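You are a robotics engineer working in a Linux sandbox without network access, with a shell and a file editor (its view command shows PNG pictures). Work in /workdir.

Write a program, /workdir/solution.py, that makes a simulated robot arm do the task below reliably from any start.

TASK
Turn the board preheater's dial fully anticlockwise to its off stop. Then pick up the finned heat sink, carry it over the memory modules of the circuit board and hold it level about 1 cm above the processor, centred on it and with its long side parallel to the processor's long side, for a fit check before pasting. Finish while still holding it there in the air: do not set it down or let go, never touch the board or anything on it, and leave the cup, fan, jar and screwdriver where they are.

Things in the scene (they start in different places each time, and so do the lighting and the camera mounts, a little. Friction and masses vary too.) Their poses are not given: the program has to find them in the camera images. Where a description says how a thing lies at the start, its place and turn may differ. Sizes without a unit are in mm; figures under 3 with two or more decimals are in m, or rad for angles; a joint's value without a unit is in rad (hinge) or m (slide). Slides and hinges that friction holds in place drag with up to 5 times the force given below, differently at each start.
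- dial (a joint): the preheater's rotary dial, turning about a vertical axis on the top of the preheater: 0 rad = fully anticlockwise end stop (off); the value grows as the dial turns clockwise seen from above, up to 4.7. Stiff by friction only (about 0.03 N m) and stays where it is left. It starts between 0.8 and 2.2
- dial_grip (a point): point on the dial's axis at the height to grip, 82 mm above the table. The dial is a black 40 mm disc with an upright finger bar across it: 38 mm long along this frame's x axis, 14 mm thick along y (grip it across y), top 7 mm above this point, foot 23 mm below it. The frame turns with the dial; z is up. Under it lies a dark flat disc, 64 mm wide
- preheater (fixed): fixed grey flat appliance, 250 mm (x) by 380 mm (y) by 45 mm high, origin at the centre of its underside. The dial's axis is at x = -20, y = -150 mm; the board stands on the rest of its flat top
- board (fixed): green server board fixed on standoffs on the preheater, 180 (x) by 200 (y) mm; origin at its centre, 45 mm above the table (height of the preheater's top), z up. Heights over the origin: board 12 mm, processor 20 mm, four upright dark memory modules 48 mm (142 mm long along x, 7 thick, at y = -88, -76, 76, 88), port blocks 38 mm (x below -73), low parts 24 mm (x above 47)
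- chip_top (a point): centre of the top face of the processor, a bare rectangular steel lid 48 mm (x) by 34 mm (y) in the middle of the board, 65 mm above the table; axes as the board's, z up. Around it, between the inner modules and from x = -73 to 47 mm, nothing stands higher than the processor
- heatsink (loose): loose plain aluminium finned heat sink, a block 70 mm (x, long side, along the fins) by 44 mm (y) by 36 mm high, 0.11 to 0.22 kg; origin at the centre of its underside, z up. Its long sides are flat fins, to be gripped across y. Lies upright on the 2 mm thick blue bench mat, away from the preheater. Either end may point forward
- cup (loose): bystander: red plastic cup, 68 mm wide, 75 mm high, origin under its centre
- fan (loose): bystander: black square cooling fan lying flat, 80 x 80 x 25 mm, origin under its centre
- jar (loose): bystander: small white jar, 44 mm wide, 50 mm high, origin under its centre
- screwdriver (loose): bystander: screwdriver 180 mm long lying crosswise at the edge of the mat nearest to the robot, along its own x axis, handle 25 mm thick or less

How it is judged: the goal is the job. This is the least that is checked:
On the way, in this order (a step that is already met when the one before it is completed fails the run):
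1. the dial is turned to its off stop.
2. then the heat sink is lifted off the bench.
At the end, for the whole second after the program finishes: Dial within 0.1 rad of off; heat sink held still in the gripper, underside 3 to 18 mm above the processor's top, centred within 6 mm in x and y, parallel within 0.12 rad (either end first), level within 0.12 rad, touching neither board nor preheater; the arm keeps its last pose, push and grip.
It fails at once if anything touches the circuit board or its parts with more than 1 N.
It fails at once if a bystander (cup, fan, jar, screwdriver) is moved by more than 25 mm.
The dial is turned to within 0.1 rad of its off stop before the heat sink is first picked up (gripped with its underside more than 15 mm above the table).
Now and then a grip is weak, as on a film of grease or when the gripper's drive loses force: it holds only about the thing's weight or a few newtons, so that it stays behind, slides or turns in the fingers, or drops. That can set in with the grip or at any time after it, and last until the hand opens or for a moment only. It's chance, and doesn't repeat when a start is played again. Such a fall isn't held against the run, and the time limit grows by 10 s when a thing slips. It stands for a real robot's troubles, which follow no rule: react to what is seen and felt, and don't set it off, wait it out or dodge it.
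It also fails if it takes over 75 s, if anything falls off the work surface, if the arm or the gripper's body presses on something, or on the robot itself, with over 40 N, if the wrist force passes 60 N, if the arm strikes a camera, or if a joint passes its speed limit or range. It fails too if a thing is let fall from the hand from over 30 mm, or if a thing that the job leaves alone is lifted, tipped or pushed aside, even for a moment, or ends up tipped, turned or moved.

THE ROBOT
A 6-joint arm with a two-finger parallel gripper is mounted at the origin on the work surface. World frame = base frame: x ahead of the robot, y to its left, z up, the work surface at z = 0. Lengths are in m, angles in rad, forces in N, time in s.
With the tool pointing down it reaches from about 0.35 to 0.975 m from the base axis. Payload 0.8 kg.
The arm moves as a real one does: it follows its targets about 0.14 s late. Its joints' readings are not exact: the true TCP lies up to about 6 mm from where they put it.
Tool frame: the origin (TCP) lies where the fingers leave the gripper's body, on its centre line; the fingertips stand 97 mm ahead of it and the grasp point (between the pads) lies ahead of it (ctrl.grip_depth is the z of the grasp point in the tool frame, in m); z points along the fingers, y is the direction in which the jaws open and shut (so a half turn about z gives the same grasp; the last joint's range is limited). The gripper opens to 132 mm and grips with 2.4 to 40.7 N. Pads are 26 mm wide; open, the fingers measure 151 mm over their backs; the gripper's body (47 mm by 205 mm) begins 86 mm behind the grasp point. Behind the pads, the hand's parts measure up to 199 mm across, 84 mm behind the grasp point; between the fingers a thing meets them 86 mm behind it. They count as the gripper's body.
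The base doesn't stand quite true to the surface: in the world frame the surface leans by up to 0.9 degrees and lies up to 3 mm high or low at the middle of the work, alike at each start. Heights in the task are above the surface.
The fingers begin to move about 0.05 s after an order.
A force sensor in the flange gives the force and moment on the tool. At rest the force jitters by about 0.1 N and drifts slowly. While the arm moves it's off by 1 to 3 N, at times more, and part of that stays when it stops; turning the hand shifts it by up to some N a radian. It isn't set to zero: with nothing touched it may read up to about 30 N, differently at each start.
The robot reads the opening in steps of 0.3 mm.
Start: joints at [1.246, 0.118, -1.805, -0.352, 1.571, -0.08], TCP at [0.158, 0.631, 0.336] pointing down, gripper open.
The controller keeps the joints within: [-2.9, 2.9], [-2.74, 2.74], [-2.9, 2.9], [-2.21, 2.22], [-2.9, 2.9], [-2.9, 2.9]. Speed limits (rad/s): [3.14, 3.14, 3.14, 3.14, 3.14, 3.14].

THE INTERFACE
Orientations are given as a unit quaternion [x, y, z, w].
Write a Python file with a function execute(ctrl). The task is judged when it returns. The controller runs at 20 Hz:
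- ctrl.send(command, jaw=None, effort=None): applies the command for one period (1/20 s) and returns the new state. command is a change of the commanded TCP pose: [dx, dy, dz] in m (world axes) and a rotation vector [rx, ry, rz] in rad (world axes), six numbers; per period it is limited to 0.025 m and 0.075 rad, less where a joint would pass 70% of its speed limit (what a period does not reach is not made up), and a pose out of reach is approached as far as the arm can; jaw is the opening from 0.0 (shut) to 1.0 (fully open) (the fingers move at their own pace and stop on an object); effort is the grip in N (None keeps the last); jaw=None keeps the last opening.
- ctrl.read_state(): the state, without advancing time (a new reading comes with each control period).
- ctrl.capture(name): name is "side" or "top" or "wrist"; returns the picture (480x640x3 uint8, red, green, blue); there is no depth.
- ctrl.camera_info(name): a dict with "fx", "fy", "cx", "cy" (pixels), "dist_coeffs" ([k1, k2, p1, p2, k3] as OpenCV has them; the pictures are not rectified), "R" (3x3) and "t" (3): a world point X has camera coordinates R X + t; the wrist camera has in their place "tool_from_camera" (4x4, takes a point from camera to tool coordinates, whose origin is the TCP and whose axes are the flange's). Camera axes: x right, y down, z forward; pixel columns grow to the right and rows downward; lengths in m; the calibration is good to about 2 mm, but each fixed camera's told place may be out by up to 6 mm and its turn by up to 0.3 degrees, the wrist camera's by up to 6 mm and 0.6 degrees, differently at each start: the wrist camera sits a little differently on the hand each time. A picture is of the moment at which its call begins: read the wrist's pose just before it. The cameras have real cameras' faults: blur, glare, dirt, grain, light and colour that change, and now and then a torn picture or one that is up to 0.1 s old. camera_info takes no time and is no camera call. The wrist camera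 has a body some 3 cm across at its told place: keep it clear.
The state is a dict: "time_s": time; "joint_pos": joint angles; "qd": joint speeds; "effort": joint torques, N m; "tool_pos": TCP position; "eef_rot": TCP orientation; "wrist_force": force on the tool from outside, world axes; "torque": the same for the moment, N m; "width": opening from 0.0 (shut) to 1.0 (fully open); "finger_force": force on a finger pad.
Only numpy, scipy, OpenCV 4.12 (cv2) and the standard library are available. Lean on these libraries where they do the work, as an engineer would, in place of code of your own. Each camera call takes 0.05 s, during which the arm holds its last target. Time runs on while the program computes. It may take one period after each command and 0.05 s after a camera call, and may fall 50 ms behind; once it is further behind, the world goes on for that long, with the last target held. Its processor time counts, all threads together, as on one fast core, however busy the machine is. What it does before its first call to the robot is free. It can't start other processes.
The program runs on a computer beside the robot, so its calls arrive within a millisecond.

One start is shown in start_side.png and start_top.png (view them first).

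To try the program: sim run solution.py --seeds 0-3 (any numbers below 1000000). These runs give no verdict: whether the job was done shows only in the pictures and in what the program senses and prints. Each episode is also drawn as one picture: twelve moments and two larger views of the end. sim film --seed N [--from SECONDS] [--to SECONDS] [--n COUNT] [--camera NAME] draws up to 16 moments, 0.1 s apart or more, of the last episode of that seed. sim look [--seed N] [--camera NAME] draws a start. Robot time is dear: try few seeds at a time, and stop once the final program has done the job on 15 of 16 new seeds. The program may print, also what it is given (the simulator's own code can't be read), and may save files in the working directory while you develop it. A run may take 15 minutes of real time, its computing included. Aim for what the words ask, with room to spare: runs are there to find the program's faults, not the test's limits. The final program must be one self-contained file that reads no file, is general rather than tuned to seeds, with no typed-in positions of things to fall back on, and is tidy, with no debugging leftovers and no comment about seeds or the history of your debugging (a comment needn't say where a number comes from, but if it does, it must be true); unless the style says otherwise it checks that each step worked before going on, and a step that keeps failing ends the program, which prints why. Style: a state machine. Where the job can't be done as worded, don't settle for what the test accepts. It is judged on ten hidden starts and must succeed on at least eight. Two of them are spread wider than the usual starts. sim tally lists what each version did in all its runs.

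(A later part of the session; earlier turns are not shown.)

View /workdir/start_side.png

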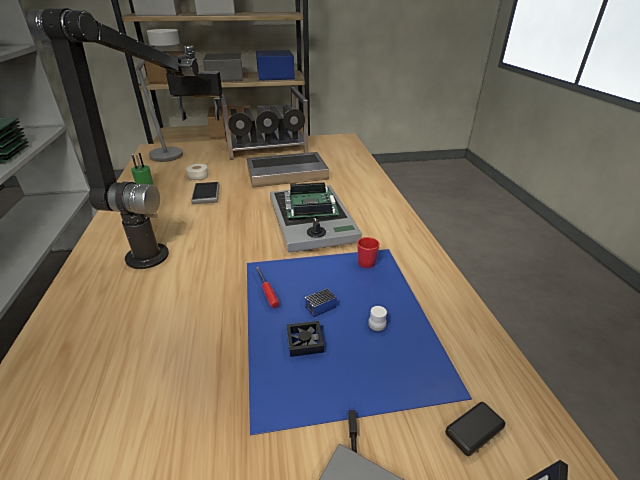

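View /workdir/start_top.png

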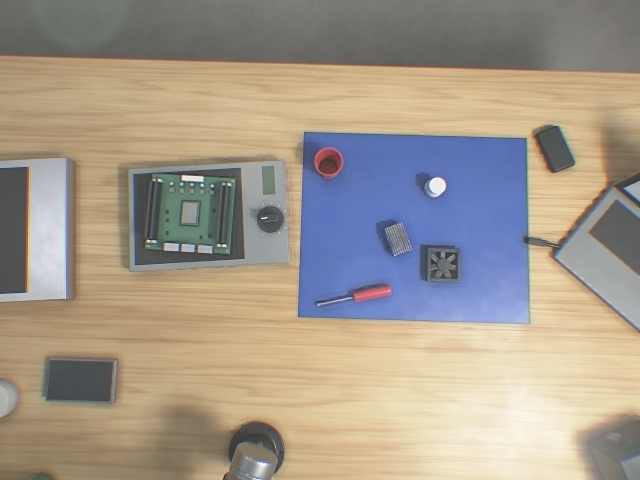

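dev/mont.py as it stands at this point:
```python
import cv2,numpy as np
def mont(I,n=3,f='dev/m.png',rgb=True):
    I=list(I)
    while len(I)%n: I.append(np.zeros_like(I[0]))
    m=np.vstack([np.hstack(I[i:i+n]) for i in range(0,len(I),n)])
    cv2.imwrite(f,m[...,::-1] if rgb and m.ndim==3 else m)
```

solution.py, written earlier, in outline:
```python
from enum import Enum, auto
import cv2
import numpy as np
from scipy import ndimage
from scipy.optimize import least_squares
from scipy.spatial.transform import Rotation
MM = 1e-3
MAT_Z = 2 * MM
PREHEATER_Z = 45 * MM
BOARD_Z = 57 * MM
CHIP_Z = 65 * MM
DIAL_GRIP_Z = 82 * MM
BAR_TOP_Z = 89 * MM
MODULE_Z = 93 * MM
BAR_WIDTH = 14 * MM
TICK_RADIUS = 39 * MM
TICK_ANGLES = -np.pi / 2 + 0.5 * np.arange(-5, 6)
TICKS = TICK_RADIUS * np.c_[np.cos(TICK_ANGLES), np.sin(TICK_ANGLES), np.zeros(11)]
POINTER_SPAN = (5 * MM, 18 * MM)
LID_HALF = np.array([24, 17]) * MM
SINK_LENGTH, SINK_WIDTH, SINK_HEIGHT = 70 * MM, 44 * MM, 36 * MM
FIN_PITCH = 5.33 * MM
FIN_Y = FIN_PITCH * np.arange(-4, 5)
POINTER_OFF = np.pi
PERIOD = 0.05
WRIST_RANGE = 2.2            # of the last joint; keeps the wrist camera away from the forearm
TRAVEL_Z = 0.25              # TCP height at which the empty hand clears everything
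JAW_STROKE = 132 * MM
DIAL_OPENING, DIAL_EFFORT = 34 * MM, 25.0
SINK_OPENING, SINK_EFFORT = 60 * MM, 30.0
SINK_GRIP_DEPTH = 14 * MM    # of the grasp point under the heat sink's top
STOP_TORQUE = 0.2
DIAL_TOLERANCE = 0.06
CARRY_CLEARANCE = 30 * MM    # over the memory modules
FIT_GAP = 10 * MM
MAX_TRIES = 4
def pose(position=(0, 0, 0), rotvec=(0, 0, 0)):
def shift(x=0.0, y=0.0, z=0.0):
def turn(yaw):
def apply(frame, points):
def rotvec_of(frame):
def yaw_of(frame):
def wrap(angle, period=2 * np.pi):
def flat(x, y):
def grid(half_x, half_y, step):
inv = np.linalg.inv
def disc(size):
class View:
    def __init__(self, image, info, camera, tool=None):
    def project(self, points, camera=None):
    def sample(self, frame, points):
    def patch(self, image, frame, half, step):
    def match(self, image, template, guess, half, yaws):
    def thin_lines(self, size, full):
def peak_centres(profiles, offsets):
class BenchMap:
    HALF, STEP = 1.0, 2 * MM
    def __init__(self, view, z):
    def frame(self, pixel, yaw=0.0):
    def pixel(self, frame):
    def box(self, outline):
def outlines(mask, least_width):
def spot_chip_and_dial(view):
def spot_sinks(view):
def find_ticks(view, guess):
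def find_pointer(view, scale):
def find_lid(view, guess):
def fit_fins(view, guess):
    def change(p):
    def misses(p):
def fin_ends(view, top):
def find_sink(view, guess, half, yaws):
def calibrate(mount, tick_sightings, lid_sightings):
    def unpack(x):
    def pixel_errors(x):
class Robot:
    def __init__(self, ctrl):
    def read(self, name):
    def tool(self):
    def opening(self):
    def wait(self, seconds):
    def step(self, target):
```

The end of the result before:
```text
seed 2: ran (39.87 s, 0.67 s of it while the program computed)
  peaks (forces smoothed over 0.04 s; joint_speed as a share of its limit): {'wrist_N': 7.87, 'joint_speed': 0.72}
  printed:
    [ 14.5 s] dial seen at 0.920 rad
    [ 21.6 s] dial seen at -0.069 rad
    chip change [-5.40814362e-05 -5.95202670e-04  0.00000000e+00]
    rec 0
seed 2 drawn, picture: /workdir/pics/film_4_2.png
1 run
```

```bash
cd /workdir; cat > dev/u.py <<'E'
import sys,pickle,time; sys.path.insert(0,'/workdir')
from solution import *
from mont import mont
np.set_printoptions(precision=3,suppress=True,linewidth=220)
def tool(s): return pose(s['tool_pos'],Rotation.from_quat(s['eef_rot']).as_rotvec())
def d(T): return None if T is None else (T[:3,3]*1e3).round(1).tolist()+rotvec_of(T).round(3).tolist()
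def load(k): return pickle.load(open(f'/workdir/dev/rec{k}.pkl','rb'))
def view(info,sh): return View(sh[3],info['wrist'],tool(sh[2])@sh[4]['mount'],tool(sh[2]))
def fixed(im,ci):
    T=np.eye(4);T[:3,:3]=ci['R'];T[:3,3]=ci['t'];return View(im,ci,inv(T))
FL=pose(rotvec=(np.pi,0,0))
def plog(log,tags,step=1):
    for tag,T,s in [l for l in log if l[0] in tags][::step]:
        print(tag[:9],'%.2f'%s['time_s'],((s['tool_pos']-T[:3,3])*1e3).round(1),'z %.1f yaw %.3f e %.3f'%(s['tool_pos'][2]*1e3,yaw_of(tool(s)),wrap(yaw_of(T)-yaw_of(tool(s)))),s['wrist_force'].round(1),'Tz %.3f j6 %.3f w %.1f ff %.1f'%(s['torque'][2],s['effort'][5],s['width']*132,s['finger_force']))
def lab(sh):
    im=sh[3].copy(); cv2.putText(im,'%s %.1f'%(sh[0],sh[2]['time_s']),(5,20),0,.7,(255,255,0),2); return im
E
cat > dev/a4.py <<'E'
from u import *
info,shots,log=load(0)
plog(log,['turn_dial'],2); plog(log,['lift','lower','check_fit'],4)
print(d(inv(info['wrist']['tool_from_camera'])@shots[-1][4]['mount']),[d(shots[-1][4][k]) for k in('scale','chip','sink')])
for sh in shots:
    if sh[4]['held'] is not None and sh[1]=='wrist':
        v=view(info,sh); t=fit_fins(v,v.tool@sh[4]['held']); print(sh[0],d(sh[4]['held']@FL),t is not None and np.array(fin_ends(v,t))*1e3)
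w=[s for s in shots if s[1]=='wrist']; sel=[s for i,s in enumerate(w) if i==len(w)-1 or w[i+1][0]!=s[0] or w[i+1][2]['time_s']-s[2]['time_s']>1]
mont([lab(s) for s in sel[1:13]],4)
E
python3 dev/a4.py
```

View /workdir/dev/m.png

View /workdir/pics/film_4_2.png

```text
turn_dial 17.17 [0.2 0.2 0.3] z 171.5 yaw -1.172 e -0.004 [-3.2 -0.9 -5.6] Tz 0.032 j6 0.118 w 13.8 ff 25.0
turn_dial 17.27 [0.2 0.2 0.4] z 171.5 yaw -1.172 e 0.010 [-3. -1. -6.] Tz 0.004 j6 -0.121 w 13.8 ff 25.0
turn_dial 17.37 [0.2 0.2 0.4] z 171.5 yaw -1.158 e 0.040 [-3.1 -0.3 -5.5] Tz -0.099 j6 -0.198 w 13.8 ff 25.0
turn_dial 17.47 [0.2 0.2 0.3] z 171.5 yaw -1.111 e 0.061 [-3.8 -1.3 -6.3] Tz -0.112 j6 -0.193 w 13.8 ff 25.0
turn_dial 17.57 [0.1 0.2 0.3] z 171.5 yaw -1.042 e 0.078 [-3.1 -1.  -4.7] Tz -0.129 j6 -0.235 w 13.8 ff 25.0
turn_dial 17.67 [0.1 0.2 0.3] z 171.5 yaw -0.956 e 0.090 [-4.5 -1.5 -4.5] Tz -0.126 j6 -0.198 w 13.8 ff 25.0
turn_dial 17.77 [0.  0.1 0.4] z 171.5 yaw -0.861 e 0.095 [-4.6 -1.9 -4.9] Tz -0.134 j6 -0.199 w 13.8 ff 25.0
turn_dial 17.87 [-0.   0.1  0.3] z 171.5 yaw -0.766 e 0.092 [-4.3 -1.5 -3.2] Tz -0.128 j6 -0.177 w 13.8 ff 25.0
turn_dial 17.97 [-0.   0.1  0.3] z 171.5 yaw -0.678 e 0.082 [-4.7 -2.1 -3.3] Tz -0.118 j6 -0.193 w 13.8 ff 25.0
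turn_dial 18.07 [-0.   0.   0.3] z 171.5 yaw -0.606 e 0.067 [-4.8 -2.2 -2.2] Tz -0.136 j6 -0.203 w 13.8 ff 25.0
turn_dial 18.17 [-0.1 -0.   0.3] z 171.4 yaw -0.556 e 0.046 [-4.5 -2.4 -2.5] Tz -0.126 j6 -0.157 w 13.8 ff 25.0
turn_dial 18.27 [-0.1 -0.1  0.3] z 171.5 yaw -0.525 e 0.030 [-5.3 -1.9 -2.3] Tz -0.133 j6 -0.197 w 13.8 ff 25.0
turn_dial 18.37 [-0.1 -0.1  0.3] z 171.5 yaw -0.496 e 0.027 [-5.1 -2.3 -1.8] Tz -0.130 j6 -0.202 w 13.8 ff 25.0
turn_dial 18.47 [-0.1 -0.1  0.3] z 171.5 yaw -0.469 e 0.025 [-5.3 -1.9 -1.6] Tz -0.138 j6 -0.208 w 13.8 ff 25.0
turn_dial 18.57 [-0.1 -0.1  0.3] z 171.5 yaw -0.443 e 0.024 [-5.3 -1.8 -2.8] Tz -0.133 j6 -0.213 w 13.8 ff 25.0
turn_dial 18.67 [-0.1 -0.2  0.3] z 171.5 yaw -0.417 e 0.023 [-4.9 -2.5 -2.3] Tz -0.131 j6 -0.205 w 13.8 ff 25.0
turn_dial 18.77 [-0.1 -0.2  0.3] z 171.5 yaw -0.391 e 0.022 [-4.9 -2.2 -2.1] Tz -0.127 j6 -0.196 w 13.8 ff 25.0
turn_dial 18.87 [-0.1 -0.2  0.3] z 171.5 yaw -0.366 e 0.022 [-5.  -2.2 -2.1] Tz -0.130 j6 -0.185 w 13.8 ff 25.0
turn_dial 18.97 [-0.1 -0.2  0.3] z 171.5 yaw -0.341 e 0.022 [-5.3 -1.7 -2.4] Tz -0.137 j6 -0.204 w 13.8 ff 25.0
turn_dial 19.07 [-0.1 -0.2  0.3] z 171.5 yaw -0.315 e 0.021 [-6.1 -2.7 -1.8] Tz -0.136 j6 -0.207 w 13.8 ff 25.0
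turn_dial 19.17 [-0.1 -0.2  0.3] z 171.4 yaw -0.290 e 0.021 [-7.  -2.4 -0.1] Tz -0.137 j6 -0.209 w 13.8 ff 25.0
turn_dial 19.27 [-0.1 -0.2  0.3] z 171.4 yaw -0.265 e 0.021 [-6.9 -2.9  0.1] Tz -0.138 j6 -0.187 w 13.8 ff 25.0
turn_dial 19.37 [-0.1 -0.2  0.3] z 171.4 yaw -0.240 e 0.021 [-6.7 -2.8 -0.2] Tz -0.135 j6 -0.187 w 13.8 ff 25.0
turn_dial 19.47 [-0.1 -0.2  0.3] z 171.4 yaw -0.217 e 0.023 [-6.3 -2.6  0.1] Tz -0.174 j6 -0.241 w 13.8 ff 25.0
turn_dial 19.57 [-0.  -0.6  0.3] z 171.4 yaw -0.210 e 0.041 [-7.4 -1.7 -0. ] Tz -0.587 j6 -0.670 w 13.8 ff 25.1
turn_dial 19.67 [ 0.2 -1.3 -0.2] z 170.9 yaw -0.195 e -0.004 [-1.2 -2.7 -5.8] Tz -0.186 j6 -0.059 w 18.3 ff 0.0
turn_dial 19.77 [-0.5 -0.1 -1.5] z 169.7 yaw -0.183 e -0.016 [-2.1 -2.4 -5.9] Tz 0.009 j6 0.126 w 31.5 ff 0.0
turn_dial 19.87 [-0.1  0.2 -0.8] z 170.4 yaw -0.196 e -0.003 [-2.8 -1.8 -6. ] Tz -0.024 j6 0.096 w 33.7 ff 0.0
turn_dial 19.97 [-0.5 -0.9 -1.3] z 169.8 yaw -0.197 e -0.002 [-2.6 -2.  -6.8] Tz -0.025 j6 0.102 w 34.0 ff 0.0
turn_dial 20.07 [-0.1 -0.5 -0.8] z 170.3 yaw -0.198 e -0.001 [-2.2 -2.2 -5.5] Tz -0.025 j6 0.108 w 34.0 ff 0.0
turn_dial 20.17 [-0.4  0.1 -4. ] z 169.9 yaw -0.198 e -0.001 [-2.7 -2.8 -5.9] Tz -0.037 j6 0.029 w 34.0 ff 0.0
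turn_dial 20.27 [ -2.2   0.5 -10.8] z 170.6 yaw -0.198 e -0.001 [-2.4 -1.9 -7. ] Tz -0.017 j6 0.075 w 34.0 ff 0.0
turn_dial 20.37 [ -3.7   0.7 -14.3] z 176.8 yaw -0.198 e -0.001 [-2.9 -2.4 -7. ] Tz -0.031 j6 0.079 w 34.0 ff 0.0
turn_dial 20.47 [ -3.1   0.6 -12.7] z 187.4 yaw -0.198 e -0.001 [-2.8 -1.7 -6.1] Tz -0.026 j6 0.085 w 34.0 ff 0.0
turn_dial 20.57 [-1.2  0.5 -7. ] z 198.4 yaw -0.198 e -0.001 [-2.5 -2.4 -6.9] Tz -0.025 j6 0.100 w 34.0 ff 0.0
lift 27.68 [0.1 0.1 0.4] z 108.0 yaw -0.555 e -0.001 [-3.2 -2.  -4.7] Tz -0.014 j6 0.099 w 43.7 ff 30.0
lift 27.93 [-0.4  0.4 -6.6] z 108.2 yaw -0.555 e -0.000 [-2.8 -2.1 -6.4] Tz -0.021 j6 0.118 w 43.7 ff 30.0
lift 28.18 [ -2.7   1.6 -10.9] z 123.7 yaw -0.555 e -0.000 [-2.8 -2.5 -6.7] Tz -0.019 j6 0.045 w 43.7 ff 30.0
lift 28.38 [ -3.2   1.9 -15.8] z 146.6 yaw -0.555 e -0.000 [-2.4 -1.6 -6.6] Tz -0.026 j6 0.061 w 43.7 ff 30.0
lift 28.63 [ -3.    1.4 -14.1] z 177.9 yaw -0.555 e -0.000 [-2.  -1.9 -8.1] Tz -0.008 j6 0.067 w 43.7 ff 30.0
lift 28.88 [-1.5  1.1 -7.1] z 209.4 yaw -0.555 e -0.000 [-3.  -1.2 -7.4] Tz -0.018 j6 0.016 w 43.7 ff 30.0
lift 29.08 [-1.1  0.7 -6.4] z 223.9 yaw -0.555 e -0.000 [-2.6 -2.8 -7.6] Tz -0.010 j6 -0.014 w 43.7 ff 30.0
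lower 33.43 [-2.4  2.6  0.3] z 232.5 yaw -0.322 e -0.002 [-2.8 -2.4 -6.8] Tz -0.023 j6 -0.127 w 43.7 ff 30.0
lower 33.63 [-9.   6.1  1.7] z 230.1 yaw -0.315 e -0.001 [-4.  -1.7 -6.7] Tz -0.031 j6 -0.056 w 43.7 ff 30.0
lower 33.88 [-9.9  4.1  2. ] z 224.9 yaw -0.309 e 0.003 [-4.3 -2.2 -7.1] Tz -0.026 j6 -0.090 w 43.7 ff 30.0
lower 34.13 [-4.2 -1.   1.1] z 219.6 yaw -0.304 e 0.007 [-2.9 -1.9 -6.1] Tz -0.043 j6 -0.091 w 43.7 ff 30.0
lower 34.33 [ 0.9 -5.9  0.4] z 217.6 yaw -0.304 e 0.009 [-2.3 -3.1 -6.2] Tz -0.026 j6 -0.087 w 43.7 ff 30.0
lower 34.58 [-1.4  3.7  2.5] z 215.0 yaw -0.288 e -0.006 [-2.7 -2.4 -7. ] Tz -0.017 j6 -0.074 w 43.7 ff 30.0
lower 34.83 [1.6 3.7 6.4] z 210.1 yaw -0.290 e -0.004 [-2.9 -2.2 -6.9] Tz -0.025 j6 -0.071 w 43.7 ff 30.0
lower 35.03 [0.5 3.  5.8] z 200.0 yaw -0.290 e -0.005 [-3.2 -1.9 -7.7] Tz -0.020 j6 -0.076 w 43.7 ff 30.0
lower 35.28 [0.5 0.5 2.9] z 191.1 yaw -0.293 e -0.001 [-2.  -2.7 -6.1] Tz -0.022 j6 -0.030 w 43.7 ff 30.0
check_fit 35.48 [0.  0.1 0.3] z 187.7 yaw -0.294 e -0.001 [-2.4 -2.6 -6.7] Tz -0.027 j6 -0.044 w 43.7 ff 30.0
check_fit 35.68 [0.1 0.2 0.3] z 187.7 yaw -0.294 e -0.001 [-2.  -2.1 -6.3] Tz -0.021 j6 0.010 w 43.7 ff 30.0
check_fit 35.88 [0.1 0.2 0.3] z 187.7 yaw -0.294 e -0.001 [-2.  -2.5 -6.8] Tz -0.021 j6 0.004 w 43.7 ff 30.0
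check_fit 36.08 [0.1 0.2 0.3] z 187.7 yaw -0.294 e -0.001 [-2.4 -2.3 -7.1] Tz -0.019 j6 0.013 w 43.7 ff 30.0
check_fit 36.28 [-0.3  0.1 -0.2] z 187.2 yaw -0.294 e -0.000 [-2.6 -1.6 -7.2] Tz -0.027 j6 0.064 w 43.7 ff 30.0
check_fit 36.48 [-0.3  0.1 -0.2] z 187.2 yaw -0.294 e -0.000 [-2.9 -2.5 -6.4] Tz -0.023 j6 0.002 w 43.7 ff 30.0
check_fit 36.68 [-0.3  0.1 -0.2] z 187.2 yaw -0.294 e -0.001 [-2.4 -2.5 -7.1] Tz -0.027 j6 0.054 w 43.7 ff 30.0
check_fit 36.88 [-0.3  0.1 -0.2] z 187.2 yaw -0.294 e -0.001 [-2.4 -2.2 -6.8] Tz -0.015 j6 0.053 w 43.7 ff 30.0
check_fit 37.08 [-0.3  0.1 -0.2] z 187.2 yaw -0.294 e -0.001 [-2.2 -2.  -6.9] Tz -0.026 j6 0.086 w 43.7 ff 30.0
check_fit 37.28 [-0.3  0.1 -0.2] z 187.2 yaw -0.294 e -0.001 [-2.2 -1.9 -6.8] Tz -0.030 j6 0.117 w 43.7 ff 30.0
check_fit 37.48 [-0.3  0.1 -0.2] z 187.1 yaw -0.294 e -0.000 [-2.1 -1.8 -6.9] Tz -0.024 j6 0.101 w 43.7 ff 30.0
check_fit 37.68 [-0.3  0.1 -0.2] z 187.1 yaw -0.294 e -0.000 [-2.1 -2.1 -6.6] Tz -0.027 j6 0.064 w 43.7 ff 30.0
check_fit 37.88 [-0.3  0.  -0.3] z 187.1 yaw -0.294 e -0.000 [-2.  -2.2 -6.8] Tz -0.022 j6 0.062 w 43.7 ff 30.0
check_fit 38.08 [-0.3  0.1 -0.3] z 187.1 yaw -0.294 e -0.000 [-2.4 -2.3 -6.5] Tz -0.032 j6 0.056 w 43.7 ff 30.0
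check_fit 38.28 [-0.4  0.1 -0.3] z 187.1 yaw -0.294 e -0.001 [-2.6 -2.6 -6.8] Tz -0.025 j6 0.047 w 43.7 ff 30.0
[1.4, -2.2, -0.6, 0.004, -0.007, -0.005] [[582.8, 44.5, 48.4, 0.003, 0.006, -0.257], [647.9, 237.2, 68.7, 0.003, 0.006, -0.324], [523.6, -215.6, 35.9, 0.0, 0.0, -0.556]]
grip_sink [0.0, 0.0, 71.8, 0.0, -0.0, 0.0] [-37.75   2.25]
lift [1.4, 0.2, 69.5, 0.0, 0.001, -0.002] [-38.    2.5]
lift [1.5, 0.2, 69.4, 0.0, 0.006, -0.001] [-37.75   7.75]
lift [1.4, 0.2, 69.5, 0.0, 0.001, -0.001] [-37.5    7.25]
lift [1.3, 0.1, 69.7, -0.0, -0.009, -0.003] [-38.25   8.  ]
carry [1.4, 0.2, 69.6, 0.0, 0.006, -0.001] [-38.25   7.75]
carry [1.4, 0.2, 69.5, 0.0, 0.012, -0.0] [-38.25   7.  ]
carry [1.4, 0.2, 69.5, 0.0, 0.007, -0.001] [-31.5    8.25]
carry [1.8, 0.1, 68.9, 0.0, 0.024, -0.003] [-33.   9.]
carry [1.0, -0.1, 70.1, 0.0, 0.042, 0.004] False
carry [1.0, -0.1, 70.1, 0.0, 0.042, 0.004] False
carry [1.0, -0.1, 70.1, 0.0, 0.042, 0.004] [-2.75  2.25]
carry [-1.0, -0.7, 73.4, 0.0, 0.113, 0.029] False
carry [-1.0, -0.7, 73.4, 0.0, 0.113, 0.029] False
carry [-1.0, -0.7, 73.4, 0.0, 0.113, 0.029] False
lower [-1.0, -0.7, 73.4, 0.0, 0.113, 0.029] False
lower [-1.0, -0.7, 73.4, 0.0, 0.113, 0.029] False
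lower [-1.0, -0.7, 73.4, 0.0, 0.113, 0.029] False
lower [-1.0, -0.7, 73.4, 0.0, 0.113, 0.029] [-29.25   4.  ]
lower [1.0, 0.1, 70.2, 0.0, -0.051, -0.015] [-28.25   3.75]
lower [1.1, 0.1, 70.1, 0.0, -0.061, -0.011] [-36.25   5.75]
check_fit [1.0, 0.1, 70.2, 0.0, -0.033, -0.01] [-37.75   1.75]
end [1.0, 0.1, 70.1, 0.0, -0.031, -0.01] [-37.75   4.25]
```

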